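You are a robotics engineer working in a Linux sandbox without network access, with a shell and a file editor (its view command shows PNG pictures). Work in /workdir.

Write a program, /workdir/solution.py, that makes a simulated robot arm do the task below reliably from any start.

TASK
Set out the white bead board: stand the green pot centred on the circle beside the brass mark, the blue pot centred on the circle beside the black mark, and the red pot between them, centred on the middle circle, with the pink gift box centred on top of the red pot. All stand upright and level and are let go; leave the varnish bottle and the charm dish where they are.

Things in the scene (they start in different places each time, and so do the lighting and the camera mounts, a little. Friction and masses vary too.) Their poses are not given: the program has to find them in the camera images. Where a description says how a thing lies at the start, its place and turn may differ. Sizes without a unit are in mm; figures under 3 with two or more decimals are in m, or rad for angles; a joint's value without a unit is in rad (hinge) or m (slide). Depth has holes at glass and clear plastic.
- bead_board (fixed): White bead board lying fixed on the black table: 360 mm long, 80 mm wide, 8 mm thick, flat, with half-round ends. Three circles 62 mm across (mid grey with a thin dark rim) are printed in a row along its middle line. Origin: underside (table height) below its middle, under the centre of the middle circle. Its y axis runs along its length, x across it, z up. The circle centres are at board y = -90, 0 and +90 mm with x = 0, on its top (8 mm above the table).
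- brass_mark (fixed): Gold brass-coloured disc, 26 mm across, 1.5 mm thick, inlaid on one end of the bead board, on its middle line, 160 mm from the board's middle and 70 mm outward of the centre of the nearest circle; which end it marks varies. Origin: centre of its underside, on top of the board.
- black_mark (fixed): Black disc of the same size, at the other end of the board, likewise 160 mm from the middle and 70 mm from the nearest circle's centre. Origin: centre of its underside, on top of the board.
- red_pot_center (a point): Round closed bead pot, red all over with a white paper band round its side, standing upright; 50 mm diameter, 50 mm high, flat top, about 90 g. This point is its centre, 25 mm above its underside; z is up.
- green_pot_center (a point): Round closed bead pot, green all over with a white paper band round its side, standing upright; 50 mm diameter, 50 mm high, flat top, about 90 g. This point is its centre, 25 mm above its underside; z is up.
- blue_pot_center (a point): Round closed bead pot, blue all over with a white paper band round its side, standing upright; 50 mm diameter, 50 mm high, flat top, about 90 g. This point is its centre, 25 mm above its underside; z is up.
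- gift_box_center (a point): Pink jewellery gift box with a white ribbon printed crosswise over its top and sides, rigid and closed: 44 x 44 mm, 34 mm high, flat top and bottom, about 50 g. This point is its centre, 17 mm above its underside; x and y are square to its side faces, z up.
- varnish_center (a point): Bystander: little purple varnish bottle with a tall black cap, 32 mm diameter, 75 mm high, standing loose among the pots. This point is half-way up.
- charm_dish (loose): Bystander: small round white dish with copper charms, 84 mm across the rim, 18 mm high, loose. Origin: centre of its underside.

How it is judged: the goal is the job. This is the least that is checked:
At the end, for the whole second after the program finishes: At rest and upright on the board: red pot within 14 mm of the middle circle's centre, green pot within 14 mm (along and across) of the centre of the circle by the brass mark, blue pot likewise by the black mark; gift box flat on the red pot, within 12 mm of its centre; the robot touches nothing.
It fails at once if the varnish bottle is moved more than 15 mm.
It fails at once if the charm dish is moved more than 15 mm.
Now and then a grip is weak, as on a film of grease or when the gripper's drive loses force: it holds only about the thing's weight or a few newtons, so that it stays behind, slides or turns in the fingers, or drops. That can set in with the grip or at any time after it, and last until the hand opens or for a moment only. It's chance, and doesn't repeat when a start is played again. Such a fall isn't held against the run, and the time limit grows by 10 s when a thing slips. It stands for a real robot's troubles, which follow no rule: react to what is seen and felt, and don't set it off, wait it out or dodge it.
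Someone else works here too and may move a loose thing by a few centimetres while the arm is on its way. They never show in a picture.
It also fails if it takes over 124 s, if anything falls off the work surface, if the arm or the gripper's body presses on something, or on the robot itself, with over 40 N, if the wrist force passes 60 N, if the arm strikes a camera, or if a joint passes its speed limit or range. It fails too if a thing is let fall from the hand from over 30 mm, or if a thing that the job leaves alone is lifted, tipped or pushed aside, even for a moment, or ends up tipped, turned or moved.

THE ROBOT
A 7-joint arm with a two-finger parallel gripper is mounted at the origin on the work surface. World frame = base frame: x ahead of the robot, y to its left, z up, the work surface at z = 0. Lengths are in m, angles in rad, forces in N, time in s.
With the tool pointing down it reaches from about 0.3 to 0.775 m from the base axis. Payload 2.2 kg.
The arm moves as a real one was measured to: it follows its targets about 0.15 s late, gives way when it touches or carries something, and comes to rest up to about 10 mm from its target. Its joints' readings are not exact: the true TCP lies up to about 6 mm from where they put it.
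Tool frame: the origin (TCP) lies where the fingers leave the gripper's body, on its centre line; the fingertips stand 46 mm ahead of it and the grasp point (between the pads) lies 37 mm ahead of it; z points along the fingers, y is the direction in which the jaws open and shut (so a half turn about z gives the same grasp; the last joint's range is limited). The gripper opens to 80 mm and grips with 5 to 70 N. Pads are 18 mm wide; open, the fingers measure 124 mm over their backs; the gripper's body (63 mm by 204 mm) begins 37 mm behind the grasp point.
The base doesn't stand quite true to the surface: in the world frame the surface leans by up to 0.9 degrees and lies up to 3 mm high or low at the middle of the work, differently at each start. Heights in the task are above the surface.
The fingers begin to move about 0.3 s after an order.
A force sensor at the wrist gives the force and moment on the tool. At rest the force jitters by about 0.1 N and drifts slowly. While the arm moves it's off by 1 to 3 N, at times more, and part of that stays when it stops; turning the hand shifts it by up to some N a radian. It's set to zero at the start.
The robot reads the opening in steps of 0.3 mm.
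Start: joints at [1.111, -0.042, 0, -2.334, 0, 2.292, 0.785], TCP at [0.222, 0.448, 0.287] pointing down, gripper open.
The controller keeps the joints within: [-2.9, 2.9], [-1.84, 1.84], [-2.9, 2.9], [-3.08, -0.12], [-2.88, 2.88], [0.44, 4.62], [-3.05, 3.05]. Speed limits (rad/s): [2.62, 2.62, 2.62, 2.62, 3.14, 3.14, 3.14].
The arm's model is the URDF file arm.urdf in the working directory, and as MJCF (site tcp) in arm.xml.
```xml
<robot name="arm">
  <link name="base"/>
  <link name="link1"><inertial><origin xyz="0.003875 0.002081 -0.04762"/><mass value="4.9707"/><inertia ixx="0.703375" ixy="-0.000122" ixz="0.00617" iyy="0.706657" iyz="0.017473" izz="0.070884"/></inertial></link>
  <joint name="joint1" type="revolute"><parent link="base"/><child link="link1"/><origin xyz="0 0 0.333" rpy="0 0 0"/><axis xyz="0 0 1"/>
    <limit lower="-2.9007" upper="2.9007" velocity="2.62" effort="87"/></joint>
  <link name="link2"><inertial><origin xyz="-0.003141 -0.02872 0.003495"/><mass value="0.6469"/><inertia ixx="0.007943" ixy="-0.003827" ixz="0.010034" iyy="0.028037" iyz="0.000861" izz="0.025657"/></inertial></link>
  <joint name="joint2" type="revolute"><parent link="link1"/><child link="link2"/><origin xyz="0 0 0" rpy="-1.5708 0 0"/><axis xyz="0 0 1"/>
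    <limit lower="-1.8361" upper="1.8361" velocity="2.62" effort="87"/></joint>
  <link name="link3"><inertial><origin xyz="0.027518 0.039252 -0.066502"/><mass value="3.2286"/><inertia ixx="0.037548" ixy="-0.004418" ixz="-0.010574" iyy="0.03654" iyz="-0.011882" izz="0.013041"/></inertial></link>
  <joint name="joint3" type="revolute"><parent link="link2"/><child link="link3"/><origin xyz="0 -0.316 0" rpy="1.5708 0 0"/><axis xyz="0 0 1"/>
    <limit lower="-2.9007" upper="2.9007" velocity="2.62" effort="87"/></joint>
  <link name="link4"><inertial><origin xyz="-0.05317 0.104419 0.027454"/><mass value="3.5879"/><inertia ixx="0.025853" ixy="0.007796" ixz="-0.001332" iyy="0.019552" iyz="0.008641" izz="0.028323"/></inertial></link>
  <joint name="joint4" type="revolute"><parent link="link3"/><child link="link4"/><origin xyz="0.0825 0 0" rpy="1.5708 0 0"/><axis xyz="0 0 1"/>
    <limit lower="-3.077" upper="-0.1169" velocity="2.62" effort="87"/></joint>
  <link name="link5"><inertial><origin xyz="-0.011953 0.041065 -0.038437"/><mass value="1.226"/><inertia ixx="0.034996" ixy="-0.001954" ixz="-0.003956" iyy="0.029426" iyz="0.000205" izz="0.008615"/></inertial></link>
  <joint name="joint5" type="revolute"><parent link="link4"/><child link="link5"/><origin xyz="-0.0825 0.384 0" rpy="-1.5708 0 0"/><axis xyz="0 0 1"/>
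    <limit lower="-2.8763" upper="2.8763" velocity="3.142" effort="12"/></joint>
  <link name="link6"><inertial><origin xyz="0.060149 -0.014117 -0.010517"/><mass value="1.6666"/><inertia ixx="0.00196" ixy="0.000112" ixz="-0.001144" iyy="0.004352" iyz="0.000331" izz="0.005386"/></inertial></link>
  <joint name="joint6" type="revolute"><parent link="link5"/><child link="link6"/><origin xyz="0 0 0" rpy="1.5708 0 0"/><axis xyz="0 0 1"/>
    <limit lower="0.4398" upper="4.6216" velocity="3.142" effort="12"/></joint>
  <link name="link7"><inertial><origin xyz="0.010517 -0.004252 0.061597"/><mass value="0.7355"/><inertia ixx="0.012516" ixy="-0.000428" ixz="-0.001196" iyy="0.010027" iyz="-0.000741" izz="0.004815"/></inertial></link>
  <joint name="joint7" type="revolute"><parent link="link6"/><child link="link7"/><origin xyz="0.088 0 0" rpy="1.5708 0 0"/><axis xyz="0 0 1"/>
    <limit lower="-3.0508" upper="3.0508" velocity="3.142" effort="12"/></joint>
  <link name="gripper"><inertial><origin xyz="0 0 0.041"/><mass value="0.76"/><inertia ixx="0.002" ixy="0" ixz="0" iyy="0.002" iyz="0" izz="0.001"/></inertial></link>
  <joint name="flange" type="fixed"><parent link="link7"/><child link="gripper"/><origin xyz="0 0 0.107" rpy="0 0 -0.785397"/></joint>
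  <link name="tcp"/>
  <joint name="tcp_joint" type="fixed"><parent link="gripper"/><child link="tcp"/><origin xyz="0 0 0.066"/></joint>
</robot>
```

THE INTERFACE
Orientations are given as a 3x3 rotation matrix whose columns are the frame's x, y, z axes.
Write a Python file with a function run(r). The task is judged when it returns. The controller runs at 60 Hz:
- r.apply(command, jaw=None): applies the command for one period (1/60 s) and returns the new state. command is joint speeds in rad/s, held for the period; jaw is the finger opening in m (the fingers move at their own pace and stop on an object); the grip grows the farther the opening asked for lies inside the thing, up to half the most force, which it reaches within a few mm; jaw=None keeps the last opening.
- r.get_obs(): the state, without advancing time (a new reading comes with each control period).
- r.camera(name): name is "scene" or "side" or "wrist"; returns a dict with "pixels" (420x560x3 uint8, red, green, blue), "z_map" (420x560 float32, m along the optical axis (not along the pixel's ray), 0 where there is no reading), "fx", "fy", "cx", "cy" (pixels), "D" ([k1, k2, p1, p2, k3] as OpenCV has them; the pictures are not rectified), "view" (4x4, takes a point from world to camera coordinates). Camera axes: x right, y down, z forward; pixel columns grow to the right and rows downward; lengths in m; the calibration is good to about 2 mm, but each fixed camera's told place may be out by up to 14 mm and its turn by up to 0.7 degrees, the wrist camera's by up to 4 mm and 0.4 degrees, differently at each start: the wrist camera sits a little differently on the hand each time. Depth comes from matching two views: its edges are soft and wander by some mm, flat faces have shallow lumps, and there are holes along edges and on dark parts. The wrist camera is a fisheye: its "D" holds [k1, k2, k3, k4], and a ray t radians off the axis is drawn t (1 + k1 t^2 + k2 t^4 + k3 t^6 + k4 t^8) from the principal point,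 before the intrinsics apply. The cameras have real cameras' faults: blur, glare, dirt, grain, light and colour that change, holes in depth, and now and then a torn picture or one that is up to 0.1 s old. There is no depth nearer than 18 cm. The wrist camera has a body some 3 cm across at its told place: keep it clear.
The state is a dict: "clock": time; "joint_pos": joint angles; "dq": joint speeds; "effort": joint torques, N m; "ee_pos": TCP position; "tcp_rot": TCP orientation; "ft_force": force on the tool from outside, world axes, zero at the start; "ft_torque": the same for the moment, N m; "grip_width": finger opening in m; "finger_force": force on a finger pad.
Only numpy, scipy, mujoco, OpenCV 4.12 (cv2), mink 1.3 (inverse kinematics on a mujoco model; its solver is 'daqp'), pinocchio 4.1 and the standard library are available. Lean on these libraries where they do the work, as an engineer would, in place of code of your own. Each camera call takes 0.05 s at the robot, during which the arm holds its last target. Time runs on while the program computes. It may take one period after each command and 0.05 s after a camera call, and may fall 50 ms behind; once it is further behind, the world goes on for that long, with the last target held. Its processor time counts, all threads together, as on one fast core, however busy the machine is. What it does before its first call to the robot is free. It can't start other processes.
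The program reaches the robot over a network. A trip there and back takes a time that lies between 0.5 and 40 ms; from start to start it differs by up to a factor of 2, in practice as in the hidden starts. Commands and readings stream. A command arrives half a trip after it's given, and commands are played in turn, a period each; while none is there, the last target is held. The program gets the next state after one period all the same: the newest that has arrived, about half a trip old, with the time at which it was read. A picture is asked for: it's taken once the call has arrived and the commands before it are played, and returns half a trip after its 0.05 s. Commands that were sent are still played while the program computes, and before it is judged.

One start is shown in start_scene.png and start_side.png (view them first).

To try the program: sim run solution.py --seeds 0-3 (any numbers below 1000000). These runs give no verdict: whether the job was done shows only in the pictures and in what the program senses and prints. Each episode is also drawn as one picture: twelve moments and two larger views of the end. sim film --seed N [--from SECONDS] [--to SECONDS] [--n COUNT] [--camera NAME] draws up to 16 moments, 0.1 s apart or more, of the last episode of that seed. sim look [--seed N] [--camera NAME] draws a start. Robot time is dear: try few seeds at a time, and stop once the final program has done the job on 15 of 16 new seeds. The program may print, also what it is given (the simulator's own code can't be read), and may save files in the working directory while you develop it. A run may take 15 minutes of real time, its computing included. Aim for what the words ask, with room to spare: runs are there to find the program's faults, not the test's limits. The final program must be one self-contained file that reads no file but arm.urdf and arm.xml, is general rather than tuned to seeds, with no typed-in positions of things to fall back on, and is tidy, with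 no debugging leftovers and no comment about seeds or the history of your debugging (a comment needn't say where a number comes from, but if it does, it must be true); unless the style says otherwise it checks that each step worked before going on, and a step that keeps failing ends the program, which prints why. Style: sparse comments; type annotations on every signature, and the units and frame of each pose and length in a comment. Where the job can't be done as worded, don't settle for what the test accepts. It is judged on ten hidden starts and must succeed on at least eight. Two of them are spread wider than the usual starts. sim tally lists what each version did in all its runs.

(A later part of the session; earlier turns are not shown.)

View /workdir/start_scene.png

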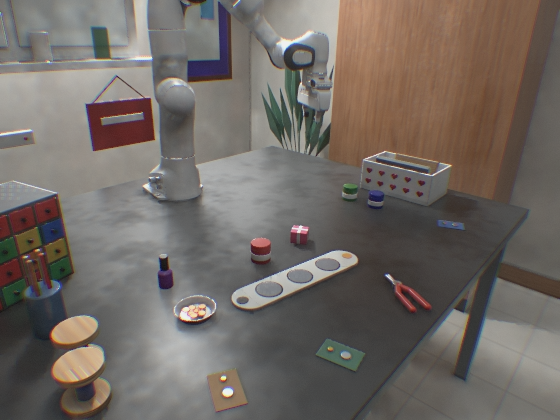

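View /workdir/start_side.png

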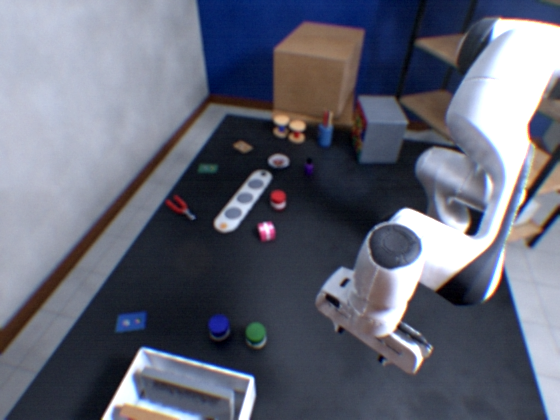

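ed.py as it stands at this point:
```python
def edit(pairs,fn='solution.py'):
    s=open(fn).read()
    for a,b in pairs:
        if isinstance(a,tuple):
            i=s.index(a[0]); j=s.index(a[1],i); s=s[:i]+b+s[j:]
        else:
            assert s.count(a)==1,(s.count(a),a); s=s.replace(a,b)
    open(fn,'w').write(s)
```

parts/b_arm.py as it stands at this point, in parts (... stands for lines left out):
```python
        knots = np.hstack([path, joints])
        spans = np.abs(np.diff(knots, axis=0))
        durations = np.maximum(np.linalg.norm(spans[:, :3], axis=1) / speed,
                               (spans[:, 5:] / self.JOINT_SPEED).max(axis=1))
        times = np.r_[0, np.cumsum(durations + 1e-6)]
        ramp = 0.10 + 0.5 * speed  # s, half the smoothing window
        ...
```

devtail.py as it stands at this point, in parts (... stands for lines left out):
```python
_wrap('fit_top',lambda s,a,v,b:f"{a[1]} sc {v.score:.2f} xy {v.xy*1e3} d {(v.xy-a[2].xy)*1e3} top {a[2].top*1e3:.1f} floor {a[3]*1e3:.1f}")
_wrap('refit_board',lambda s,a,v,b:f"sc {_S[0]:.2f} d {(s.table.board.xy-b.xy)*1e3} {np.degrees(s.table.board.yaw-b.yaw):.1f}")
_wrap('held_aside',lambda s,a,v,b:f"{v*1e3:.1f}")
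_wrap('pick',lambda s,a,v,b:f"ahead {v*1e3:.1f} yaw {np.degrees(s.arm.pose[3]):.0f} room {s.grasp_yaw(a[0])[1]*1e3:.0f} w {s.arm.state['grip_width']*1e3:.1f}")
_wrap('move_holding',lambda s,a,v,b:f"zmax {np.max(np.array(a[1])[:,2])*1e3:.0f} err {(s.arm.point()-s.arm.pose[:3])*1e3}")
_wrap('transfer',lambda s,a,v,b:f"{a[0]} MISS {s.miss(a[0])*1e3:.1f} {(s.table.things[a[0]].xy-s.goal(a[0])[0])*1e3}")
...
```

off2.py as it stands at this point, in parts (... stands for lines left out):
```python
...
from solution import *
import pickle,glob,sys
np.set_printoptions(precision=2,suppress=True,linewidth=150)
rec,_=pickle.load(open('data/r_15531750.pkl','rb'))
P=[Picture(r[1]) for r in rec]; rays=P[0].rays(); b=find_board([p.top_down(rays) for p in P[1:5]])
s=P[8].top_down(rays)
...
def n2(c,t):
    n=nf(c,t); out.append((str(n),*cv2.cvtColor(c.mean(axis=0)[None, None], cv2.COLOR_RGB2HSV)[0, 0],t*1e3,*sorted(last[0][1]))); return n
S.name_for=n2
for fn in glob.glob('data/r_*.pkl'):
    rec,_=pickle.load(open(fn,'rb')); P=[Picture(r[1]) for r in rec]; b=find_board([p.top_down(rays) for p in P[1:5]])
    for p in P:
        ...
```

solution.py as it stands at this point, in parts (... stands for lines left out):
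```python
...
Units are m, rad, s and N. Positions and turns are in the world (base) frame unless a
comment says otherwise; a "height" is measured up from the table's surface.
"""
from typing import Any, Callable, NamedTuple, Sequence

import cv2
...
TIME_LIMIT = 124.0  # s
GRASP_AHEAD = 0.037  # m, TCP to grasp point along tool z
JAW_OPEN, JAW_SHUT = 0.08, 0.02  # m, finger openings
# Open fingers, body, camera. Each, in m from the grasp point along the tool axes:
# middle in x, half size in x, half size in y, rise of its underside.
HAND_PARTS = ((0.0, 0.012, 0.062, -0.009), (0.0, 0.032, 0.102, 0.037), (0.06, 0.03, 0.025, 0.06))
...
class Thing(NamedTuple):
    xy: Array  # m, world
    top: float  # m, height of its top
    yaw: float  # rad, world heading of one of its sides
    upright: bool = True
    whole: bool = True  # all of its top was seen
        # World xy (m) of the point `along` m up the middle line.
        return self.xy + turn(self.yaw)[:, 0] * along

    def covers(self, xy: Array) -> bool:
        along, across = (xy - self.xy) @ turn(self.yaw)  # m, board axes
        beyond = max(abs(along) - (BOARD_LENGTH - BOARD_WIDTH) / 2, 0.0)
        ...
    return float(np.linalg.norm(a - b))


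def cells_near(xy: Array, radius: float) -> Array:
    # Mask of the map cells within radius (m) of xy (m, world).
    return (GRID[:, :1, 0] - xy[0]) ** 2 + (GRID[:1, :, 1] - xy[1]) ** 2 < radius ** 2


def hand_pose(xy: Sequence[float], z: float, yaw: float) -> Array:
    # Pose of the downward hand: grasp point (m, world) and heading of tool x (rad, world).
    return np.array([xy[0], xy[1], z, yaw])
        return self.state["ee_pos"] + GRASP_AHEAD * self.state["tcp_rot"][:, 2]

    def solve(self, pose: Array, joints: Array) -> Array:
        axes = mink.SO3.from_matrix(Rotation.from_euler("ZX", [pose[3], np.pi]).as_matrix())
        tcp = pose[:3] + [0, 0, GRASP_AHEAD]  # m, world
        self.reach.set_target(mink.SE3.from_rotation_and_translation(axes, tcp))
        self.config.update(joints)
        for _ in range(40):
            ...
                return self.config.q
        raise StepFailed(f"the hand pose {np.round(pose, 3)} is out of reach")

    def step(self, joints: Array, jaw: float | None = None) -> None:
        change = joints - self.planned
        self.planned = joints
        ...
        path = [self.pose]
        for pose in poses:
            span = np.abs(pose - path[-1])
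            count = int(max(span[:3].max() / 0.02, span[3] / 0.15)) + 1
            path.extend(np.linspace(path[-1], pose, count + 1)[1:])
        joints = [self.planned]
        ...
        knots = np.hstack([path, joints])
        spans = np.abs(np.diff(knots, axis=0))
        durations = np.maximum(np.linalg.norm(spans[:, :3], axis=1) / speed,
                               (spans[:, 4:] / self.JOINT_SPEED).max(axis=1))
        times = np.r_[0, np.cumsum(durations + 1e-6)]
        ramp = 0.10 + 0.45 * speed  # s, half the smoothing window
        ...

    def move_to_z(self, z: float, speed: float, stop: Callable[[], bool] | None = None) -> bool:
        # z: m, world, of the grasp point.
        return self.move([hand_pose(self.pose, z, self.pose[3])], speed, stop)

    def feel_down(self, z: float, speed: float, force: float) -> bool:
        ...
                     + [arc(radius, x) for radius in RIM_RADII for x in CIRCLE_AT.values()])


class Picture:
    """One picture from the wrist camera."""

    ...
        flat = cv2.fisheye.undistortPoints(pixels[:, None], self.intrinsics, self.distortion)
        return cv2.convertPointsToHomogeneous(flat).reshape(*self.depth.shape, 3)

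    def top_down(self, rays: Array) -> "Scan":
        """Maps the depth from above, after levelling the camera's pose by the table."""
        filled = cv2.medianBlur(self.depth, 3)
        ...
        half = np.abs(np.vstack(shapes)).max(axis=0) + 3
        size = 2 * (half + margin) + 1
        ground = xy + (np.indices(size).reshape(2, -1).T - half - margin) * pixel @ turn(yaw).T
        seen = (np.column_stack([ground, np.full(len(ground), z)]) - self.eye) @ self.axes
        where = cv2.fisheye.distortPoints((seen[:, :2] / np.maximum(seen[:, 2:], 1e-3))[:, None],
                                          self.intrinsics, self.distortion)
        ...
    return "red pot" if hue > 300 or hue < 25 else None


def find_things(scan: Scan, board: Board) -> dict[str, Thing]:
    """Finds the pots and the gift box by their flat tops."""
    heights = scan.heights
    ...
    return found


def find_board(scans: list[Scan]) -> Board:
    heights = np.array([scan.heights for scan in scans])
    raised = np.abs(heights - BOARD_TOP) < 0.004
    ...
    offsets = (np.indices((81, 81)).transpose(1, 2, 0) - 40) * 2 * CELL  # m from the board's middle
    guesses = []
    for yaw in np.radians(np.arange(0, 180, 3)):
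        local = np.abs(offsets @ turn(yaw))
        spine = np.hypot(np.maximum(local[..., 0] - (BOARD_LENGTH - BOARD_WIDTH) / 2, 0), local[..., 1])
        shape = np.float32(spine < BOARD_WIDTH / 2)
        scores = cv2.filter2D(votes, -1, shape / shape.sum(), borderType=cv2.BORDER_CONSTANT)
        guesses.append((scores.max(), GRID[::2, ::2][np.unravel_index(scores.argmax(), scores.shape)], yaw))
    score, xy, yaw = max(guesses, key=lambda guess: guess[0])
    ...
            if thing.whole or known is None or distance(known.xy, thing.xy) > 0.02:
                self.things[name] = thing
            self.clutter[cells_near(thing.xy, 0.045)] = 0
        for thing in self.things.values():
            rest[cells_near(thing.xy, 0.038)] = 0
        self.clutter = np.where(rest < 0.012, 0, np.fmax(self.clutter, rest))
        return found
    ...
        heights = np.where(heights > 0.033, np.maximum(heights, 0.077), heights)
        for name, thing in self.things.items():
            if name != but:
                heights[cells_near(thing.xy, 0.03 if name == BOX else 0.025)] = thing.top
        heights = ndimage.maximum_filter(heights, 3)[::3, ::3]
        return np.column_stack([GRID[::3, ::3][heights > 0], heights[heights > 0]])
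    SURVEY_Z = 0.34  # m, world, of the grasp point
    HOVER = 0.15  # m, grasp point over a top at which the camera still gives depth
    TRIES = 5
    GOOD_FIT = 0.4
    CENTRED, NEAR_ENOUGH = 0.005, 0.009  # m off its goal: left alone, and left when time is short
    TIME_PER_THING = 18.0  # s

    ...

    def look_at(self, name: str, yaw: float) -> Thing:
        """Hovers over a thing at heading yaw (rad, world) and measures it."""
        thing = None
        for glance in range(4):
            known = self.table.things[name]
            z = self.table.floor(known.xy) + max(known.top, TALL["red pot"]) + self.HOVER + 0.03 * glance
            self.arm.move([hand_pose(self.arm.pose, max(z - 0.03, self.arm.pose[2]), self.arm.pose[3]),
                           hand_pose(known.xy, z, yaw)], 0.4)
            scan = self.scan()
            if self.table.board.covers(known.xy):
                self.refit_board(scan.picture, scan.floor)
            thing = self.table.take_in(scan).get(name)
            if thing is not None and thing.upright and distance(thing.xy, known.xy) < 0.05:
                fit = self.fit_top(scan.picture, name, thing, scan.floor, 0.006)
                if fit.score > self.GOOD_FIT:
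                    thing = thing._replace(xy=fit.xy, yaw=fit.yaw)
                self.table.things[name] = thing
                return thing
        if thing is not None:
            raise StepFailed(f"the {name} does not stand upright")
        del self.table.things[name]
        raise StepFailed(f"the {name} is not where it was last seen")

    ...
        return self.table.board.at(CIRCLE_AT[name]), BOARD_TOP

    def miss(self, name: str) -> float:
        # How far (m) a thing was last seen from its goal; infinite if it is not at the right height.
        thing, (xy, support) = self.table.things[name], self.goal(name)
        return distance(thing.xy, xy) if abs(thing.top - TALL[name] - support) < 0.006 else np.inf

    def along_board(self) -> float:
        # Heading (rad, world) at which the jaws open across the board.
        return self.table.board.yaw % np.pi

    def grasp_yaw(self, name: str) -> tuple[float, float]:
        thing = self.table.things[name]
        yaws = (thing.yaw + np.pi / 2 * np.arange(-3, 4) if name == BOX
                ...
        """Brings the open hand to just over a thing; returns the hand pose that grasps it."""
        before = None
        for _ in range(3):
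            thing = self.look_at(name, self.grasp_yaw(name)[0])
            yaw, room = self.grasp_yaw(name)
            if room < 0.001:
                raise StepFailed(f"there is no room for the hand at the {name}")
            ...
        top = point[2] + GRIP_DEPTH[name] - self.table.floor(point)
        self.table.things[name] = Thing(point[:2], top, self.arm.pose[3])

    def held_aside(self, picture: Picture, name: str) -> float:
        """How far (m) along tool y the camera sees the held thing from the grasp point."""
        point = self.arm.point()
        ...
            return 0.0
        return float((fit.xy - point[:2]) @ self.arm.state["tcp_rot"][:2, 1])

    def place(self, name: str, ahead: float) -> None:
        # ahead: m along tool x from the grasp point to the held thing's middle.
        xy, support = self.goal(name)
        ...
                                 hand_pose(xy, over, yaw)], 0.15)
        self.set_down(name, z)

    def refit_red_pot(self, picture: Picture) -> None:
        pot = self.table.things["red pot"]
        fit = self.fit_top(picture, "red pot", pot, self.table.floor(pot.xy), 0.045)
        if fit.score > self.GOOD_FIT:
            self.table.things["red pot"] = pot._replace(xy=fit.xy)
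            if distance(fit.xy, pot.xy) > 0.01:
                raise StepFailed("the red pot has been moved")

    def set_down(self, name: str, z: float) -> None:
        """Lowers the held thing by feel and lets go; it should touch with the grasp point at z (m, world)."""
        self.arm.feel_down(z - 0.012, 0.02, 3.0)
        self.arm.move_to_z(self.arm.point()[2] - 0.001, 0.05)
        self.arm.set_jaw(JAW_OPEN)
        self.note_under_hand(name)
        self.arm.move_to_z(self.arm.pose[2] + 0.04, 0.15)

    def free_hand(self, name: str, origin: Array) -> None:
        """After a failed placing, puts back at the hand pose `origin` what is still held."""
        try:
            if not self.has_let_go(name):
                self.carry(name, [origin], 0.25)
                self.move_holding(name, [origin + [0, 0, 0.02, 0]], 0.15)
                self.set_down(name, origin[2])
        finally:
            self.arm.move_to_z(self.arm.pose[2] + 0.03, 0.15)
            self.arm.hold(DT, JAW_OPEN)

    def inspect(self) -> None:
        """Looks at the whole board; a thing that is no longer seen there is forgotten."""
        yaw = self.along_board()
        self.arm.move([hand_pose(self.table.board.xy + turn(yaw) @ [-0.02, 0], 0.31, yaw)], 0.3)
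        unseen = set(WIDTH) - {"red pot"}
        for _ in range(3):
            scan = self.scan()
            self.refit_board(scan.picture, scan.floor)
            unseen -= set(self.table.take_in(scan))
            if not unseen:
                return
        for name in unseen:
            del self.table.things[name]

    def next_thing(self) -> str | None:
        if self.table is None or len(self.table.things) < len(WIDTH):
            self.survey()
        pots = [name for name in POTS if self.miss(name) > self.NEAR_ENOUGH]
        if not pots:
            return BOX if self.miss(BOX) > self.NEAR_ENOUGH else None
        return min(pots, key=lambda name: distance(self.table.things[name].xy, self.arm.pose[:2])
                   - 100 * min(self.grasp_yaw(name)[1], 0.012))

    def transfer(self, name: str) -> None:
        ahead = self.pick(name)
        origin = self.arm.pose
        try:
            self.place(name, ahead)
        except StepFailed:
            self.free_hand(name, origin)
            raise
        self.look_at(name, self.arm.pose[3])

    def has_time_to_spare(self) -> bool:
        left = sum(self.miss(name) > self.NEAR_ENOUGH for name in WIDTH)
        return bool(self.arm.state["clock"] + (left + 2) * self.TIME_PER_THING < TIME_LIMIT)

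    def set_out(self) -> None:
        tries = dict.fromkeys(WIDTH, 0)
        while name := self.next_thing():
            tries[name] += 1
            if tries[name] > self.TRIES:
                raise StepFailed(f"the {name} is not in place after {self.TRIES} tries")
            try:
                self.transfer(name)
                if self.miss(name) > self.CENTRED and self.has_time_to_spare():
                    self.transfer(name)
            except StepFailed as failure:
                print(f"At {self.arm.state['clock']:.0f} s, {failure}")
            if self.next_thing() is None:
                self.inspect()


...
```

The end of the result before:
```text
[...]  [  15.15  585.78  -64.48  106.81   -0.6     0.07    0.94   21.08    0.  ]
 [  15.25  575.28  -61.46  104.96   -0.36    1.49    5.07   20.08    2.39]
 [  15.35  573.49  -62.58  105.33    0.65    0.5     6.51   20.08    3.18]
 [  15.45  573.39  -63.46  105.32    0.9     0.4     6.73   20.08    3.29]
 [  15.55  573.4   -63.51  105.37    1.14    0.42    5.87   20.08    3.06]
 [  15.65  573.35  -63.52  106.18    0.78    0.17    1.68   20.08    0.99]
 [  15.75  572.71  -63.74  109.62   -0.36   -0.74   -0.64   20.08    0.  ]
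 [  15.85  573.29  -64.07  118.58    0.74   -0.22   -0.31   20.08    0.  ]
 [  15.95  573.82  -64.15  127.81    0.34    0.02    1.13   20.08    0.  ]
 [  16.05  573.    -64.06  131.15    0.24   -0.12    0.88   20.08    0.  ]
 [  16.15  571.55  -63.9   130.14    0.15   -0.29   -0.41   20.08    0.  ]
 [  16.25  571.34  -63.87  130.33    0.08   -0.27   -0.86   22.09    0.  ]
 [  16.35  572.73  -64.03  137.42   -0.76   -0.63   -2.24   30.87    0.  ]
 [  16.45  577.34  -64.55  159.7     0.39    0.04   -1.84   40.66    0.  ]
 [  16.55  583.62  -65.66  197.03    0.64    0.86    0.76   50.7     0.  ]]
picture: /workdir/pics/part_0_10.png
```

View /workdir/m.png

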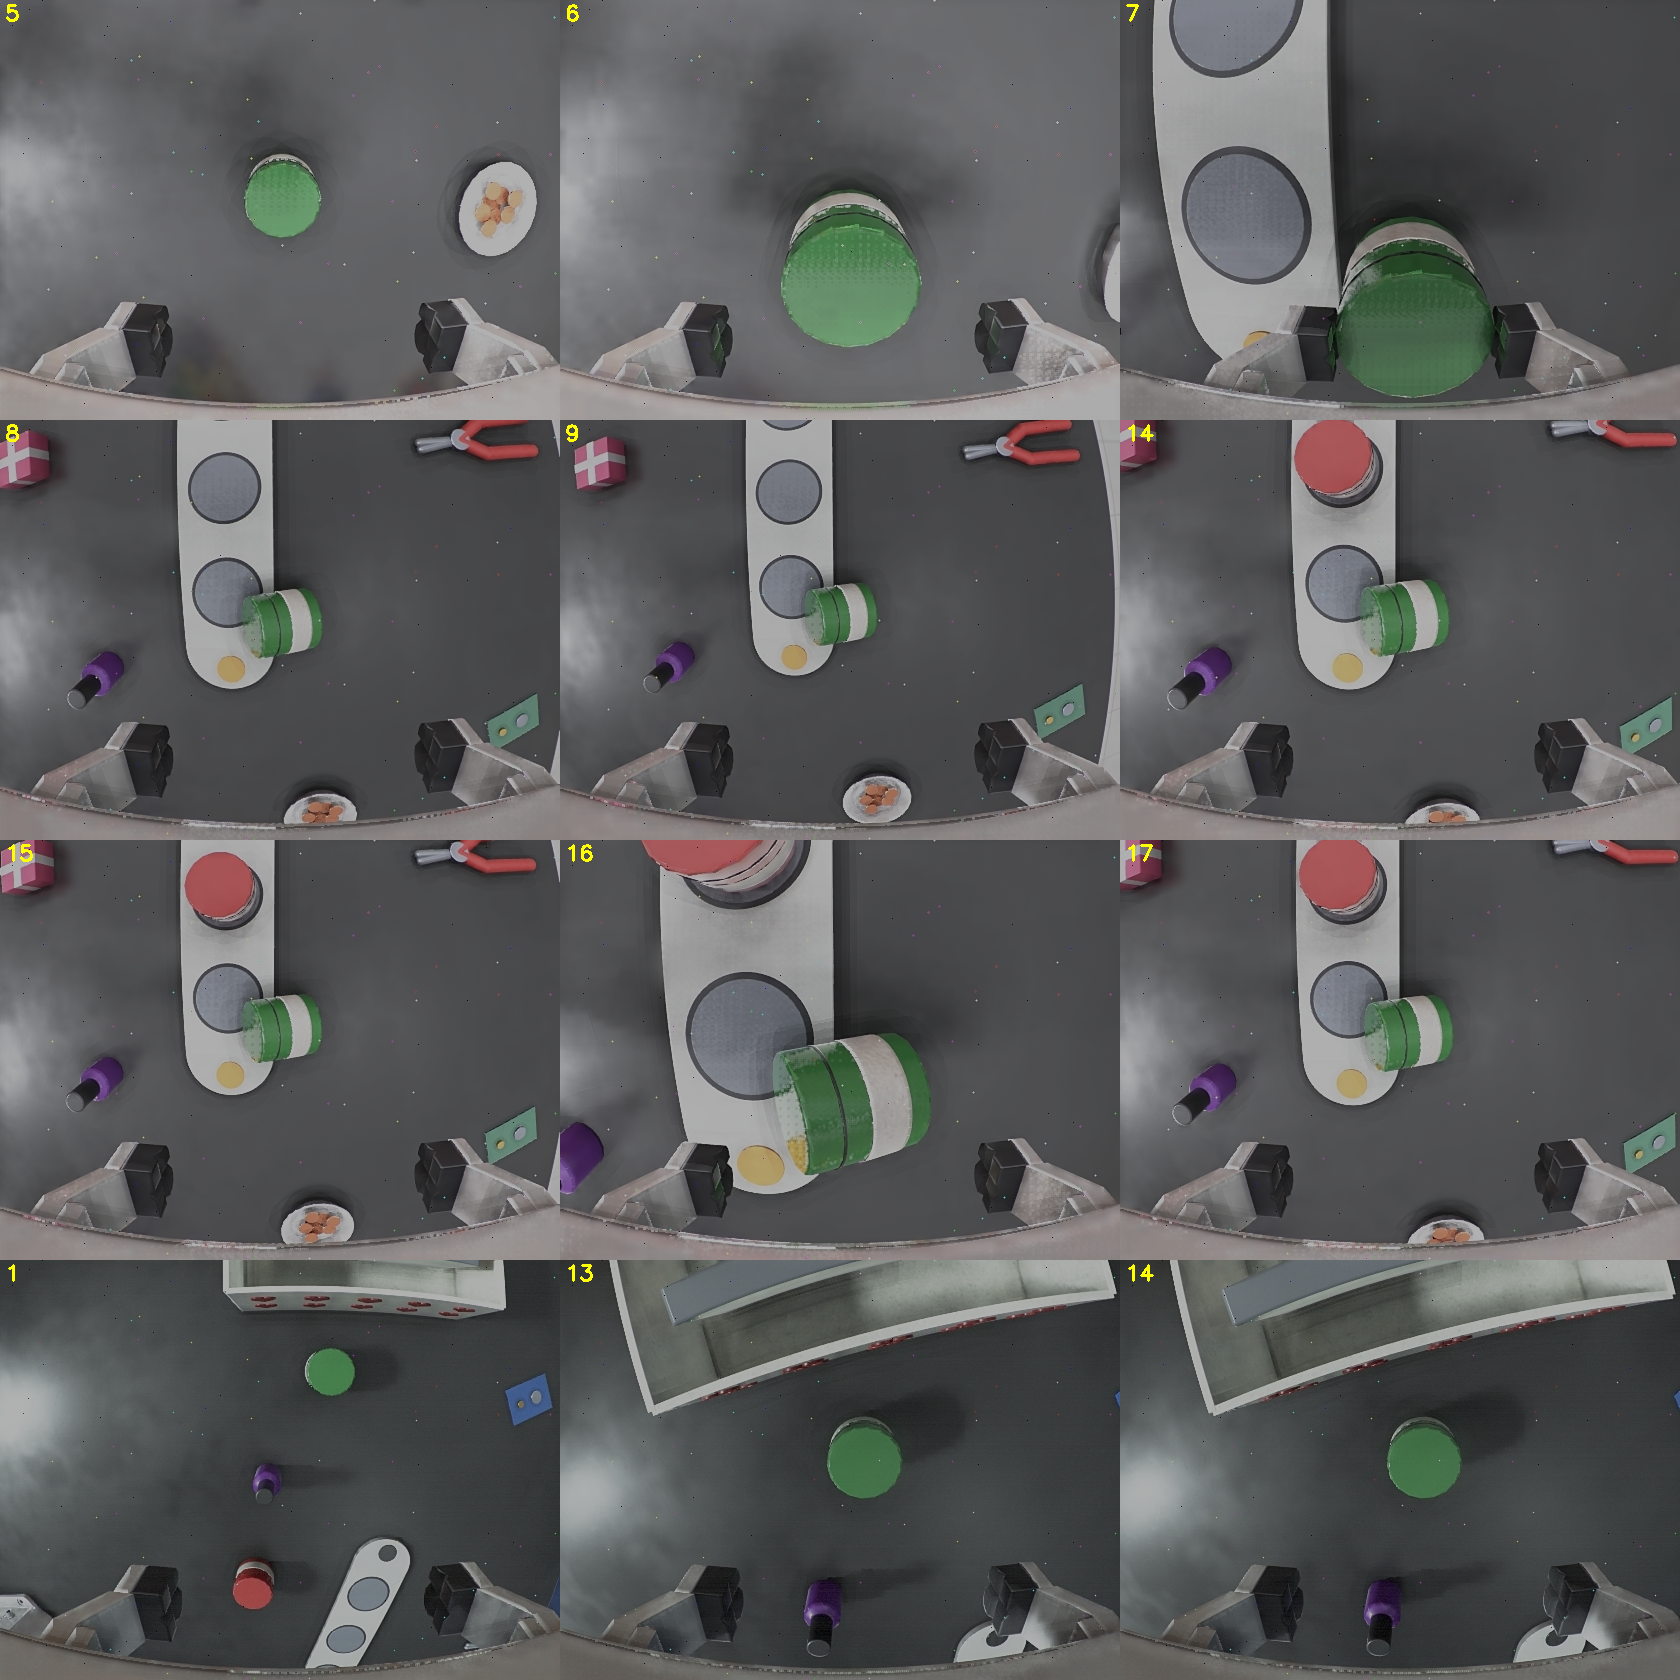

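```bash
cd /workdir; python3 - <<'E'
from ed import edit
edit([
(("# Open fingers, body, camera.","POTS ="),'''# Open fingers, body, camera, flange, wrist. Each, in m from the grasp point along the tool axes:
# middle in x, half size in x, half size in y, rise of its underside.
HAND_PARTS = np.array([(0.0, 0.012, 0.062, -0.009), (0.0, 0.032, 0.102, 0.037), (0.058, 0.028, 0.025, 0.06),
                       (0.0, 0.05, 0.05, 0.1), (0.0, 0.14, 0.14, 0.16)])

'''),
("    yaw: float  # rad, world heading of one of its sides","    yaw: float  # rad, world heading of a side of the box, or of the lid of a lying pot"),
(("def hand_pose(","class Arm"),'''def hand_pose(xy: Sequence[float], z: float, yaw: float, lean: float = 0.0) -> Array:
    # Grasp point (m, world), heading of tool x (rad, world) and the fingers' lean towards it (rad).
    return np.array([xy[0], xy[1], z, yaw, lean])


'''),
('''        axes = mink.SO3.from_matrix(Rotation.from_euler("ZX", [pose[3], np.pi]).as_matrix())
        tcp = pose[:3] + [0, 0, GRASP_AHEAD]  # m, world
        self.reach.set_target(mink.SE3.from_rotation_and_translation(axes, tcp))''',
'''        axes = Rotation.from_euler("ZXY", [pose[3], np.pi, pose[4]]).as_matrix()
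        tcp = pose[:3] - GRASP_AHEAD * axes[:, 2]  # m, world
        self.reach.set_target(mink.SE3.from_rotation_and_translation(mink.SO3.from_matrix(axes), tcp))'''),
("    def step(self, joints",'''    def reaches(self, pose: Array) -> bool:
        joints = self.planned
        try:
            for stage in np.linspace(self.pose, pose, 6):
                joints = self.solve(stage, joints)
        except StepFailed:
            return False
        return True

    def step(self, joints'''),
("span[3] / 0.15","span[3:].max() / 0.15"),
("spans[:, 4:]","spans[:, 5:]"),
("row[:4]","row[:5]"),("row[4:]","row[5:]"),
("[hand_pose(self.pose, z, self.pose[3])]","[hand_pose(self.pose, z, *self.pose[3:])]"),
("class Picture:",'''def edge_field(rgb: Array) -> Array:
    # Each pixel's edge as a vector of length 0 to 1, its angle doubled so that either polarity counts alike.
    dx, dy = np.nan_to_num(np.gradient(cv2.GaussianBlur(np.sqrt(rgb), (5, 5), 1.0), axis=(0, 1)))
    xx, yy, cross = (dx * dx).sum(axis=2), (dy * dy).sum(axis=2), (dx * dy).sum(axis=2)
    return np.float32(np.dstack([xx - yy, 2 * cross]) / (xx + yy + 0.08)[..., None])


class Picture:'''),
("    def top_down(",'''    def project(self, points: Array) -> Array:
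        # Pixel column and row of points (m, world).
        seen = (points - self.eye) @ self.axes
        flat = seen[:, :2] / np.maximum(seen[:, 2:], 1e-3)
        return np.float32(cv2.fisheye.distortPoints(flat[:, None], self.intrinsics, self.distortion)[:, 0])

    def edges_within(self, corners: Array) -> Array:
        """Unit vector that sums up the coarse edges within the hull of some pixels."""
        small = cv2.resize(np.float32(self.rgb), None, fx=0.25, fy=0.25, interpolation=cv2.INTER_AREA)
        mask = cv2.fillConvexPoly(np.zeros(small.shape[:2], np.uint8), cv2.convexHull(np.int32(corners / 4)), 1)
        edges = edge_field(small)[mask > 0]
        edges -= edges.mean(axis=0)
        return edges.ravel() / (np.linalg.norm(edges) + 1e-9)

    def top_down('''),
(("        seen = (np.column_stack([ground","        fits = []"),'''        where = self.project(np.column_stack([ground, np.full(len(ground), z)])).reshape(*size, 2)
        edges = edge_field(cv2.remap(np.float32(self.rgb), where, None, cv2.INTER_LINEAR, borderValue=(np.nan,) * 3))
'''),
(("def find_things(","def find_board("),'''def lying_pot(scan: Scan, seed: Array, axis: Array) -> tuple[str | None, Thing]:
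    # seed: m, world xy on the pot; axis: its level direction, world.
    top = float(np.nanpercentile(scan.heights[cells_near(seed, 0.012)], 80))
    body = cells_near(seed, 0.04) & (scan.heights > top - 0.018)
    frame = turn(np.arctan2(axis[1], axis[0]))
    low, high = np.percentile(GRID[body] @ frame, [2, 98], axis=0)  # m, along and across the axis
    xy = frame @ (low + high) / 2
    along = (GRID[body] - xy) @ axis
    chroma = np.ptp(scan.colours[body], axis=1)
    middle = np.abs(along) < 0.015
    # The white band is nearer to the foot than to the lid.
    lid = axis * np.sign(along[middle] @ (chroma[middle] - chroma[middle].mean()))
    name = name_for(scan.colours[body], TALL["red pot"])
    sized = 0.04 < (high - low)[0] < 0.068 and (high - low)[1] > 0.032 and 0.045 < top < 0.066
    return name if sized else None, Thing(xy, top, float(np.arctan2(lid[1], lid[0])), upright=False)


def thing_at(scan: Scan, seed: Array, board: Board) -> tuple[str | None, Thing | None]:
    """Names and measures whatever stands at seed (m, world xy), if it is a pot or the gift box."""
    heights, around = scan.heights, cells_near(seed, 0.037)
    middle = cells_near(seed, 0.015) & (heights > 0.026)
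    if middle.sum() < 40:
        middle = cells_near(seed, 0.02) & (heights > 0.026)
    if middle.sum() < 40:
        return None, None
    x, y = (GRID[middle] - seed).T
    terms = np.column_stack([np.ones(len(x)), x, y, x * x / 2, x * y, y * y / 2])
    surface = np.linalg.lstsq(terms, heights[middle], rcond=None)[0]
    bends, directions = np.linalg.eigh(surface[[[3, 4], [4, 5]]])  # 1/m
    if -65 < bends[0] < -28 and abs(bends[1]) < 18:
        return lying_pot(scan, seed, directions[:, 1])
    plane = np.linalg.lstsq(terms[:, :3], heights[middle], rcond=None)[0]
    face = around & (np.abs(heights - plane[0] - (GRID - seed) @ plane[1:]) < 0.005)
    if face.sum() < 100 or np.hypot(*plane[1:]) > 0.5:
        return None, None
    centre, sides, degrees = cv2.minAreaRect(np.float32(GRID[face] * 1000))
    xy, (short, long) = np.array(centre) / 1000, np.sort(sides) / 1000
    top = float(np.median(heights[face]))
    tall = top - BOARD_TOP * board.covers(xy)
    if board.covers(xy) and tall > 0.075:
        tall -= TALL["red pot"]
    name = name_for(scan.colours[around & (heights > top - 0.025)], tall)
    if name is None or abs(long - WIDTH[name]) > 0.011 or abs(tall - TALL[name]) > 0.015:
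        return None, None
    upright = name != BOX or tall < TALL[BOX] + 0.009
    return name, Thing(xy, top, float(np.radians(degrees)), upright, short > WIDTH[name] - 0.006)


def find_things(scan: Scan, board: Board) -> dict[str, Thing]:
    inset = cv2.distanceTransform(solid(scan.heights > 0.026), cv2.DIST_L2, 5) * CELL  # m
    found: dict[str, Thing] = {}
    while inset.max() > 0.015:
        seed = GRID[np.unravel_index(inset.argmax(), inset.shape)]  # m, world
        inset[cells_near(seed, 0.037)] = 0
        name, thing = thing_at(scan, seed, board)
        if name is not None:
            found.setdefault(name, thing)
    return found


'''),
("cells_near(thing.xy, 0.03 if name == BOX else 0.025)","cells_near(thing.xy, 0.025 if name in POTS and thing.upright else 0.031)"),
("rest[cells_near(thing.xy, 0.038)] = 0","rest[cells_near(thing.xy, 0.038 if thing.upright else 0.045)] = 0"),
("for thing in self.things.values():\n            rest","for thing in (*self.things.values(), *found.values()):\n            rest"),
(("    def covers(","class Fit"),'''    def covers(self, xy: Array, margin: float = 0.0) -> Array:
        # Whether points (m, world) lie on the board or within margin (m) of it.
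        local = np.abs((xy - self.xy) @ turn(self.yaw))  # m, along and across
        beyond = np.maximum(local[..., 0] - (BOARD_LENGTH - BOARD_WIDTH) / 2, 0.0)
        return np.hypot(beyond, local[..., 1]) < BOARD_WIDTH / 2 + margin


class Grip(NamedTuple):
    name: str
    ahead: float  # m along tool x from the grasp point to the thing's middle
    corners: Array  # pixels round the thing in the wrist picture
    edges: Array  # what it looked like when gripped


'''),
(("        local = np.abs(offsets @","        scores = cv2.filter2D"),"        shape = np.float32(Board(np.zeros(2), yaw).covers(offsets))\n"),
(("def gaps(","class Job"),'''def hand_parts(lean: float) -> Array:
    # HAND_PARTS as level boxes round a hand that leans by `lean` (rad).
    parts = []
    for middle, half_x, half_y, rise in HAND_PARTS:
        corners = np.array([(middle + x, rise + up) for x in (-half_x, half_x) for up in (0, 0.05)]) @ turn(lean).T
        (back, underside), front = corners.min(axis=0), corners[:, 0].max()
        parts.append(((front + back) / 2, (front - back) / 2, half_y, underside))
    return np.array(parts)


def gaps(poses: Array, obstacles: Array, parts: Array) -> Array:
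    # Level distance (m) by part, hand pose and obstacle.
    dx, dy = (np.float32(obstacles[None, :, axis] - poses[:, None, axis]) for axis in (0, 1))
    cos, sin = np.float32(np.cos(poses[:, 3:4])), np.float32(np.sin(poses[:, 3:4]))
    ahead, aside = dx * cos + dy * sin, np.abs(dy * cos - dx * sin)
    return np.sqrt([np.maximum(np.abs(ahead - middle) - half_x, 0) ** 2 + np.maximum(aside - half_y, 0) ** 2
                    for middle, half_x, half_y, _ in parts.tolist()])


def room_at(poses: Array, obstacles: Array) -> Array:
    """Room (m, up to AMPLE_ROOM) round the open hand at poses of one lean whose z is a height (m)."""
    parts = hand_parts(poses[0, 4])
    in_the_way = obstacles[:, 2] + 0.008 > poses[:, 2:3] + parts[:, 3, None, None]
    room = np.where(in_the_way, gaps(poses, obstacles, parts), np.inf).min(axis=(0, 2), initial=AMPLE_ROOM)
    wrist = poses[:, 3] - np.arctan2(poses[:, 1], poses[:, 0])
    return np.where((wrist > WRIST_RANGE[0]) & (wrist < WRIST_RANGE[1]), room, -1.0)


def carry_route(name: str, corners: list[Array], obstacles: Array) -> tuple[float, Array]:
    """Cost and hand poses of a low carry along the corners; here a pose's z is a height (m)."""
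    marks = np.r_[0, np.cumsum(np.linalg.norm(np.diff(corners, axis=0)[:, :2], axis=1) + 1e-6)]
    yaws = corners[0][3], corners[-1][3]
    samples = np.linspace(0, marks[-1], int(max(marks[-1] / 0.015, np.ptp(yaws) / 0.1)) + 2)
    poses = np.column_stack([np.interp(samples, marks, column) for column in np.transpose(corners)])
    poses[:, 3] = np.interp(samples / marks[-1], (0.2, 0.95), yaws)
    near = ((obstacles[:, :2] > poses[:, :2].min(axis=0) - 0.14)
            & (obstacles[:, :2] < poses[:, :2].max(axis=0) + 0.14)).all(axis=1)
    hang = TALL[name] + 0.009  # m, its underside below the grasp point once it has slid to the fingertips
    parts = np.vstack([HAND_PARTS - [0, 0, 0, 0.012], (0.0, WIDTH[name] / 2, WIDTH[name] / 2, -hang)])
    gap = gaps(poses, obstacles[near], parts)
    needed = obstacles[near, 2] - parts[:, 3, None, None] + 0.008
    lowest = hang + BOARD_TOP + 0.008
    heights = np.where(gap < 0.018, needed, 0).max(axis=(0, 2), initial=lowest)
    heights = ndimage.maximum_filter1d(heights, 5)
    poses[:, 2] = (heights[None] - 1.2 * np.abs(samples[None] - samples[:, None])).max(axis=1)
    crowding = 1 - gap[-1].min(axis=1, initial=0.06) / 0.06
    return float(marks[-1] * np.mean(1 + 6 * crowding + 20 * (poses[:, 2] - lowest))), poses


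'''),
("\nPOTS = (","WRIST_RANGE = (-2.1, 3.67)  # rad, hand heading less its bearing from the base\nAMPLE_ROOM = 0.028  # m\n\nPOTS = ("),
('''            if thing is not None and thing.upright and distance(thing.xy, known.xy) < 0.05:
                fit = self.fit_top(scan.picture, name, thing, scan.floor, 0.006)
                if fit.score > self.GOOD_FIT:''','''            if thing is not None and distance(thing.xy, known.xy) < 0.05:
                fit = self.fit_top(scan.picture, name, thing, scan.floor, 0.004)
                if thing.upright and fit.score > self.GOOD_FIT:'''),
('''        if thing is not None:
            raise StepFailed(f"the {name} does not stand upright")
''',''),
("        thing = None\n",""),
("if abs(thing.top - TALL[name] - support) < 0.006 else","if thing.upright and abs(thing.top - TALL[name] - support) < 0.006 else"),
("if it is not at the right height","if it is not upright at the right height"),
(("    def grasp_yaw(","    def held_aside("),'''    def best_yaw(self, name: str, xy: Array, height: float, yaws: Array, dislike: Array | float = 0.0
                 ) -> tuple[float, float]:
        """The best heading (rad, world) for the hand on a thing at xy (m, world) and height (m), and its room (m)."""
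        room = room_at(np.array([hand_pose(xy, height, yaw) for yaw in yaws]), self.table.obstacles(name))
        best = np.argmax(room + 2 * np.minimum(room, 0.012) - 0.004 * np.abs(yaws - self.along_board()) - dislike)
        return float(yaws[best]), float(room[best])

    def grasp_yaw(self, name: str) -> tuple[float, float]:
        thing = self.table.things[name]
        height = thing.top - GRIP_DEPTH[name]  # m
        if name != BOX:
            return self.best_yaw(name, thing.xy, height, self.along_board() + np.radians(np.arange(-240, 181, 5)))
        # Where room is short the box is taken askew, and the closing fingers square it up.
        sides, skews = np.radians(np.meshgrid(np.arange(-270, 361, 90), np.arange(-20, 21, 5))).reshape(2, -1)
        return self.best_yaw(name, thing.xy, height, thing.yaw + sides + skews, 0.11 * np.abs(skews))

    def approach(self, name: str) -> Array:
        """Brings the open hand to just over a thing; returns the hand pose that grasps it."""
        before = None
        for _ in range(4):
            thing = self.look_at(name, self.grasp_yaw(name)[0])
            if not thing.upright:
                self.stand_up(name)
                continue
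            yaw, room = self.grasp_yaw(name)
            if room < 0.001:
                raise StepFailed(f"there is no room for the hand at the {name}")
            top = self.table.floor(thing.xy) + thing.top  # m, world z
            self.arm.move([hand_pose(thing.xy, top + 0.13, yaw), hand_pose(thing.xy, top + 0.032, yaw)],
                          0.25 if room > 0.02 else 0.1)
            self.arm.settle()
            fit = self.fit_top(self.picture(), name, thing, top - thing.top, 0.03)
            if fit.score > self.GOOD_FIT and distance(fit.xy, thing.xy) < 0.012:
                return hand_pose(fit.xy, top - GRIP_DEPTH[name], yaw + fit.yaw - thing.yaw)
            # Glare can hide the outline; two depth pictures that agree will do instead.
            if before is not None and distance(before.xy, thing.xy) < 0.004:
                return hand_pose(thing.xy, top - GRIP_DEPTH[name], yaw)
            before = thing
        raise StepFailed(f"the {name} does not keep still and upright")

    def grasp(self, name: str, pose: Array) -> Grip:
        """Comes down to a hand pose and closes the fingers on a thing."""
        self.arm.move([pose + [0, 0, 0.042, 0, 0]], 0.08)
        if self.arm.feel_down(pose[2], 0.05, 6.0):
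            raise StepFailed(f"the fingers met something on the way down to the {name}")
        self.arm.settle(0.002)
        self.arm.set_jaw(JAW_SHUT)
        if not -0.005 < self.arm.state["grip_width"] - WIDTH[name] < 0.014:
            self.arm.set_jaw(JAW_OPEN)
            raise StepFailed(f"the fingers did not close squarely on the {name}")
        picture, point, axes = self.picture(), self.arm.point(), self.arm.state["tcp_rot"]
        hull = np.array([(x, y, z - GRIP_DEPTH[name]) for x, y, _ in top_outline(name)
                         for z in (0, TALL[name])])  # m from the grasp point, tool axes
        corners = picture.project(point + hull @ axes.T)
        return Grip(name, float((pose[:3] - point) @ axes[:, 0]), corners, picture.edges_within(corners))

    def has_let_go(self, name: str) -> bool:
        return bool(self.arm.state["grip_width"] < WIDTH[name] - 0.006)

    def check_grip(self, grip: Grip) -> Picture:
        """Makes sure that the thing still sits in the fingers as it was gripped."""
        for _ in range(2):
            picture = self.picture()
            if picture.edges_within(grip.corners) @ grip.edges > self.SAME_LOOK:
                return picture
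        raise StepFailed(f"the {grip.name} has shifted in the fingers")

    def move_holding(self, name: str, poses: Sequence[Array], speed: float, firmly: bool = True) -> None:
        """Moves at speed (m/s), stopping at a drop, a knock or, if `firmly`, a weakening grip."""
        resting = self.arm.state["ft_force"]  # N, world

        def trouble() -> bool:
            state = self.arm.state
            return bool(self.has_let_go(name) or distance(state["ft_force"], resting) > 10.0
                        or firmly and state["finger_force"] < 15.0)

        arrived = self.arm.move(poses, speed, trouble)
        self.arm.settle()
        self.note_under_hand(name)
        if not arrived or trouble():
            raise StepFailed(f"the {name} slipped or was knocked")

    def carry(self, name: str, ends: list[Array], speed: float, firmly: bool = True) -> None:
        """Carries a thing at speed (m/s), low and round obstacles, to the handiest of some hand poses."""
        obstacles, start = self.table.obstacles(name), self.arm.pose
        routes = []
        for end in ends:
            routes.append(carry_route(name, [start, end], obstacles))
            length = distance(start[:2], end[:2])
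            if length < 0.12:
                continue
            sideways = np.array([start[1] - end[1], end[0] - start[0], 0, 0, 0]) / length
            vias = [start + share * (end - start) + swerve * sideways
                    for share in (0.25, 0.75) for swerve in (-0.16, -0.08, 0.08, 0.16)]
            routes += [carry_route(name, [start, via, end], obstacles) for via in vias if within_reach(via[:2])]
        poses = min(routes, key=lambda route: route[0])[1]
        poses[:, 2] += np.linspace(self.table.floor(poses[0]), self.table.floor(poses[-1]), len(poses))
        if poses[0, 2] > start[2] + 0.012:
            self.move_holding(name, poses[:1], 0.15, firmly)
        self.move_holding(name, poses, speed, firmly)

    def note_under_hand(self, name: str) -> None:
        point = self.arm.point()
        top = point[2] + GRIP_DEPTH[name] - self.table.floor(point)
        self.table.things[name] = Thing(point[:2], top, self.arm.pose[3])

'''),
(("    def place(","    def refit_red"),'''    def place(self, grip: Grip) -> None:
        name = grip.name
        xy, support = self.goal(name)
        height = support + TALL[name] - GRIP_DEPTH[name]  # m, of the grasp point
        yaw, room = self.best_yaw(name, xy, height, self.along_board() + np.radians(np.arange(-180, 91, 5)))
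        if room < 0.001:
            raise StepFailed(f"there is no room for the hand where the {name} belongs")
        # From just beside the goal, one picture shows both it and the held thing.
        near, far = sorted((xy + turn(yaw) @ [-0.02, side] for side in (-0.075, 0.075)), key=np.linalg.norm)
        self.carry(name, [hand_pose(spot, 0.0, yaw) for spot in ([near, far] if within_reach(far) else [near])], 0.25)
        picture = self.check_grip(grip)
        offset = [grip.ahead, self.held_aside(picture, name)]  # m, tool frame
        if name == BOX:
            self.refit_red_pot(picture)
        else:
            self.refit_board(picture, self.table.floor(xy))
        xy = self.goal(name)[0] - self.arm.state["tcp_rot"][:2, :2] @ offset
        z = self.table.floor(xy) + height  # m, world
        ride = max(self.arm.pose[2], z + 0.03)
        if ride > self.arm.pose[2] + 0.005:
            self.move_holding(name, [hand_pose(self.arm.pose, ride, yaw)], 0.15)
        self.move_holding(name, [hand_pose(xy, ride, yaw)], 0.15, firmly=False)
        self.set_down(name, z)

'''),
("distance(fit.xy, pot.xy) > 0.01:","distance(fit.xy, pot.xy) > 0.015:"),
(("    def set_down(","    def inspect("),'''    def set_down(self, name: str, z: float) -> None:
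        """Lowers the held thing by feel and lets go; it should touch with the grasp point at z (m, world)."""
        if not self.arm.feel_down(z + 0.012, 0.045, 3.5):
            self.arm.feel_down(z - 0.012, 0.02, 3.0)
        self.arm.move_to_z(self.arm.point()[2] - 0.001, 0.05)
        self.arm.set_jaw(JAW_OPEN)
        self.note_under_hand(name)
        self.arm.move_to_z(self.arm.pose[2] + 0.04, 0.12)

    def free_spot(self, name: str, yaws: Sequence[float], lean: float = 0.0) -> Array:
        """The nearest hand pose, at one of the headings (rad, world), that stands a thing on bare table."""
        here, obstacles = self.arm.pose, self.table.obstacles(name)
        spots = here[:2] + 0.02 * (np.indices((25, 25)).reshape(2, -1).T - 12)  # m, world
        spots = spots[within_reach(spots) & (spots[:, 0] > 0.3) & ~self.table.board.covers(spots, 0.04)]
        spots = spots[np.argsort(np.linalg.norm(spots - here[:2], axis=1))]
        for spot in spots:
            if np.linalg.norm(obstacles[:, :2] - spot, axis=1).min(initial=1.0) < 0.055:
                continue
            poses = np.array([hand_pose(spot, TALL[name] - GRIP_DEPTH[name], yaw, lean) for yaw in yaws])
            for pose in poses[room_at(poses, obstacles) > 0.012]:
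                if self.arm.reaches(pose):
                    return pose + [0, 0, self.table.floor(spot), 0, 0]
        raise StepFailed(f"there is nowhere to put the {name} down")

    def free_hand(self, name: str) -> None:
        """After a failed carry, stands what is still held on the table, ready for a fresh grip."""
        for _ in range(3):
            if self.has_let_go(name):
                self.arm.move_to_z(self.arm.pose[2] + 0.03, 0.15)
                self.arm.set_jaw(JAW_OPEN)
                return
            with suppress(StepFailed):
                spot = self.free_spot(name, self.arm.pose[3:4], self.arm.pose[4])
                if distance(spot[:2], self.arm.pose[:2]) > 0.001:
                    self.carry(name, [spot], 0.15, firmly=False)
                break
        self.set_down(name, self.table.floor(self.arm.pose) + TALL[name] - GRIP_DEPTH[name])

    def stand_up(self, name: str) -> None:
        """Grips a lying pot with the hand leaning one way and sets it down leaning the other way."""
        if name == BOX:
            raise StepFailed("the gift box lies on its side")
        pot, obstacles = self.table.things[name], self.table.obstacles(name)
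        options = []
        for lean in (0.55, 0.3):  # rad
            for half_turns in range(-2, 3):
                yaw, way = pot.yaw + half_turns * np.pi, (-1) ** half_turns
                xy = pot.xy + turn(pot.yaw) @ [0.006 * np.sin(lean), 0]
                pose = hand_pose(xy, pot.top - WIDTH[name] / 2 + 0.006 * np.cos(lean), yaw, -way * lean)
                if room_at(pose[None], obstacles)[0] > 0.003:
                    options.append((pose + [0, 0, self.table.floor(xy), 0, 0], way))
        above = np.array([0, 0, 0.1, 0, 0])
        pose, way = next((option for option in options
                          if self.arm.reaches(option[0]) and self.arm.reaches(option[0] + above)), (None, 0))
        if pose is None:
            raise StepFailed(f"the {name} lies where the hand cannot get at it")
        self.arm.move([pose + above], 0.25)
        self.grasp(name, pose)
        try:
            self.move_holding(name, [pose + 0.45 * above, hand_pose(pose, pose[2] + 0.05, pose[3])], 0.15)
            outward = np.arctan2(pose[1], pose[0]) + (way < 0) * np.pi
            spot = self.free_spot(name, [pose[3], outward, outward + way * np.pi / 2], way * 0.72)
            self.carry(name, [hand_pose(spot, 0.0, spot[3])], 0.25)
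            self.move_holding(name, [hand_pose(spot, self.arm.pose[2], *spot[3:])], 0.15)
        except StepFailed:
            self.free_hand(name)
            raise
        self.set_down(name, spot[2])

'''),
(("        ahead = self.pick(name)","            raise\n        self.look_at"),'''        grip = self.grasp(name, self.approach(name))
        try:
            self.move_holding(name, [self.arm.pose + [0, 0, 0.036, 0, 0]], 0.12)
            self.check_grip(grip)
            self.place(grip)
        except StepFailed:
            self.free_hand(name)
'''),
("def cells_near(",'''def within_reach(xy: Array) -> Array:
    # Whether the downward hand gets to points (m, world) with ease.
    return np.abs(np.linalg.norm(xy, axis=-1) - 0.545) < 0.185


def cells_near('''),
("from typing","from contextlib import suppress\nfrom typing"),
("    GOOD_FIT = 0.4\n","    GOOD_FIT, SAME_LOOK = 0.4, 0.6\n"),
("hand_pose(self.arm.pose, max(z - 0.03, self.arm.pose[2]), self.arm.pose[3])","hand_pose(self.arm.pose, max(z - 0.03, self.arm.pose[2]), *self.arm.pose[3:])"),
])
edit([("""_wrap('pick',lambda s,a,v,b:f"ahead {v*1e3:.1f}""","""_cg=Job.check_grip
def _cg2(s,g):
    try: return _cg(s,g)
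    finally: _L.append(f"{s.arm.state['clock']:.1f} #{len(s.robot.rec)-1} LOOK {g.name} {Picture(s.robot.rec[-1][1]).edges_within(g.corners)@g.edges:.2f}")
Job.check_grip=_cg2
_wrap('set_down',lambda s,a,v,b:f"released {(s.arm.pose[2]-.039-a[1])*1e3:.1f} above nominal")
_wrap('grasp',lambda s,a,v,b:f"ahead {v.ahead*1e3:.1f}""")],'devtail.py')
E
cat > off3.py <<'E'
from solution import *
import pickle,glob,sys,time
np.set_printoptions(precision=3,suppress=True,linewidth=150)
rays=None
for fn in sorted(glob.glob('data/s*.pkl'))+glob.glob('data/r_*.pkl'):
    rec,_=pickle.load(open(fn,'rb')); P=[Picture(r[1]) for r in rec]
    rays=P[0].rays(); S=[p.top_down(rays) for p in P[1:5]]; b=find_board(S)
    print(fn,[(i,''.join(n[:2]+('' if t.upright else f'!{np.degrees(t.yaw):.0f}{t.xy}')+('' if t.whole else '~')+' ' for n,t in find_things(p.top_down(rays),b).items())) for i,p in enumerate(P) if p.eye[2]>.25][:15])
def cmp(fn,i,js,name):
    rec,_=pickle.load(open(fn,'rb')); p=Picture(rec[i][1]); o=rec[i][2]
    hull=np.array([(x,y,z-GRIP_DEPTH[name]+.037) for x,y,_ in top_outline(name) for z in (0,TALL[name])]); c=p.project(o['ee_pos']+hull@o['tcp_rot'].T)
    print([p.edges_within(c)@Picture(rec[j][1]).edges_within(c) for j in js])
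cmp('data/r_15522961.pkl',7,(11,23,15,6),'red pot');cmp('data/s10.pkl',12,(7,),'red pot');cmp('data/r_15531750.pkl',27,(33,26),BOX)
E
python3 off3.py
```

```text
data/s10.pkl [(0, ''), (1, 'bl re gi '), (2, 're gi '), (3, 'gr~ '), (4, 'gr '), (5, 'gr '), (8, 'gr~ gi '), (9, 'gr!174[ 0.62  -0.093] gi '), (10, 're bl~ '), (13, 're gi '), (14, 'gr~ re '), (15, 'gr!164[ 0.62  -0.094] re gi '), (17, 'gr~ re '), (18, 'gr!172[ 0.621 -0.093] re gi '), (20, 'gr~ re ')]
data/s11.pkl [(0, 're~ '), (1, 'gr re '), (2, 're '), (3, 'bl '), (4, 'bl gi '), (5, 'bl '), (8, 're bl '), (9, 're bl '), (12, 're bl '), (13, 'gr '), (14, 'gr '), (15, 'gr '), (16, 'gr '), (17, 'gr ')]
data/s12.pkl [(0, 'bl '), (1, 're bl '), (2, 'bl '), (3, 'gi '), (4, 'gr '), (5, 'gr '), (8, 'gr gi '), (9, 're '), (12, 're gr~ '), (13, 'bl '), (16, 'bl re~ '), (17, 'gi gr~ '), (20, 'bl gi gr~ '), (21, 'gr bl gi ')]
data/s13.pkl [(0, ''), (1, 'gi '), (2, 'gr gi '), (3, 'gr re '), (4, 'bl '), (5, 'bl re '), (8, 'gr bl re~ '), (9, 'gr '), (12, 'gr '), (13, 'bl re '), (16, 're gr bl~ '), (17, 'gi '), (20, 'gr gi bl~ '), (21, 'bl gr gi ')]
data/r_15522961.pkl [(0, ''), (1, 'gi '), (2, 'gr bl gi '), (3, 'gr re '), (4, 're '), (5, 're '), (8, 're gr '), (9, 're gr '), (12, 're gr '), (13, 'gr '), (16, 'gr re~ '), (17, 'gr re~ '), (20, 'gr re~ '), (21, 're gr '), (24, 're gr ')]
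data/r_15531750.pkl [(0, 'bl '), (1, 'bl '), (2, 'gi '), (3, 're gi '), (4, 're gr '), (5, 'gr '), (8, 'gr gi '), (9, 'gr gi '), (12, 'gr gi '), (13, 're '), (16, 're gr gi '), (17, 're gr gi '), (20, 'gr re gi '), (21, 'bl '), (24, 'bl re gi ')]
[np.float32(0.9134726), np.float32(0.9181841), np.float32(0.8272938), np.float32(0.18133831)]
[np.float32(0.45488146)]
[np.float32(0.644535), np.float32(0.2949206)]
```

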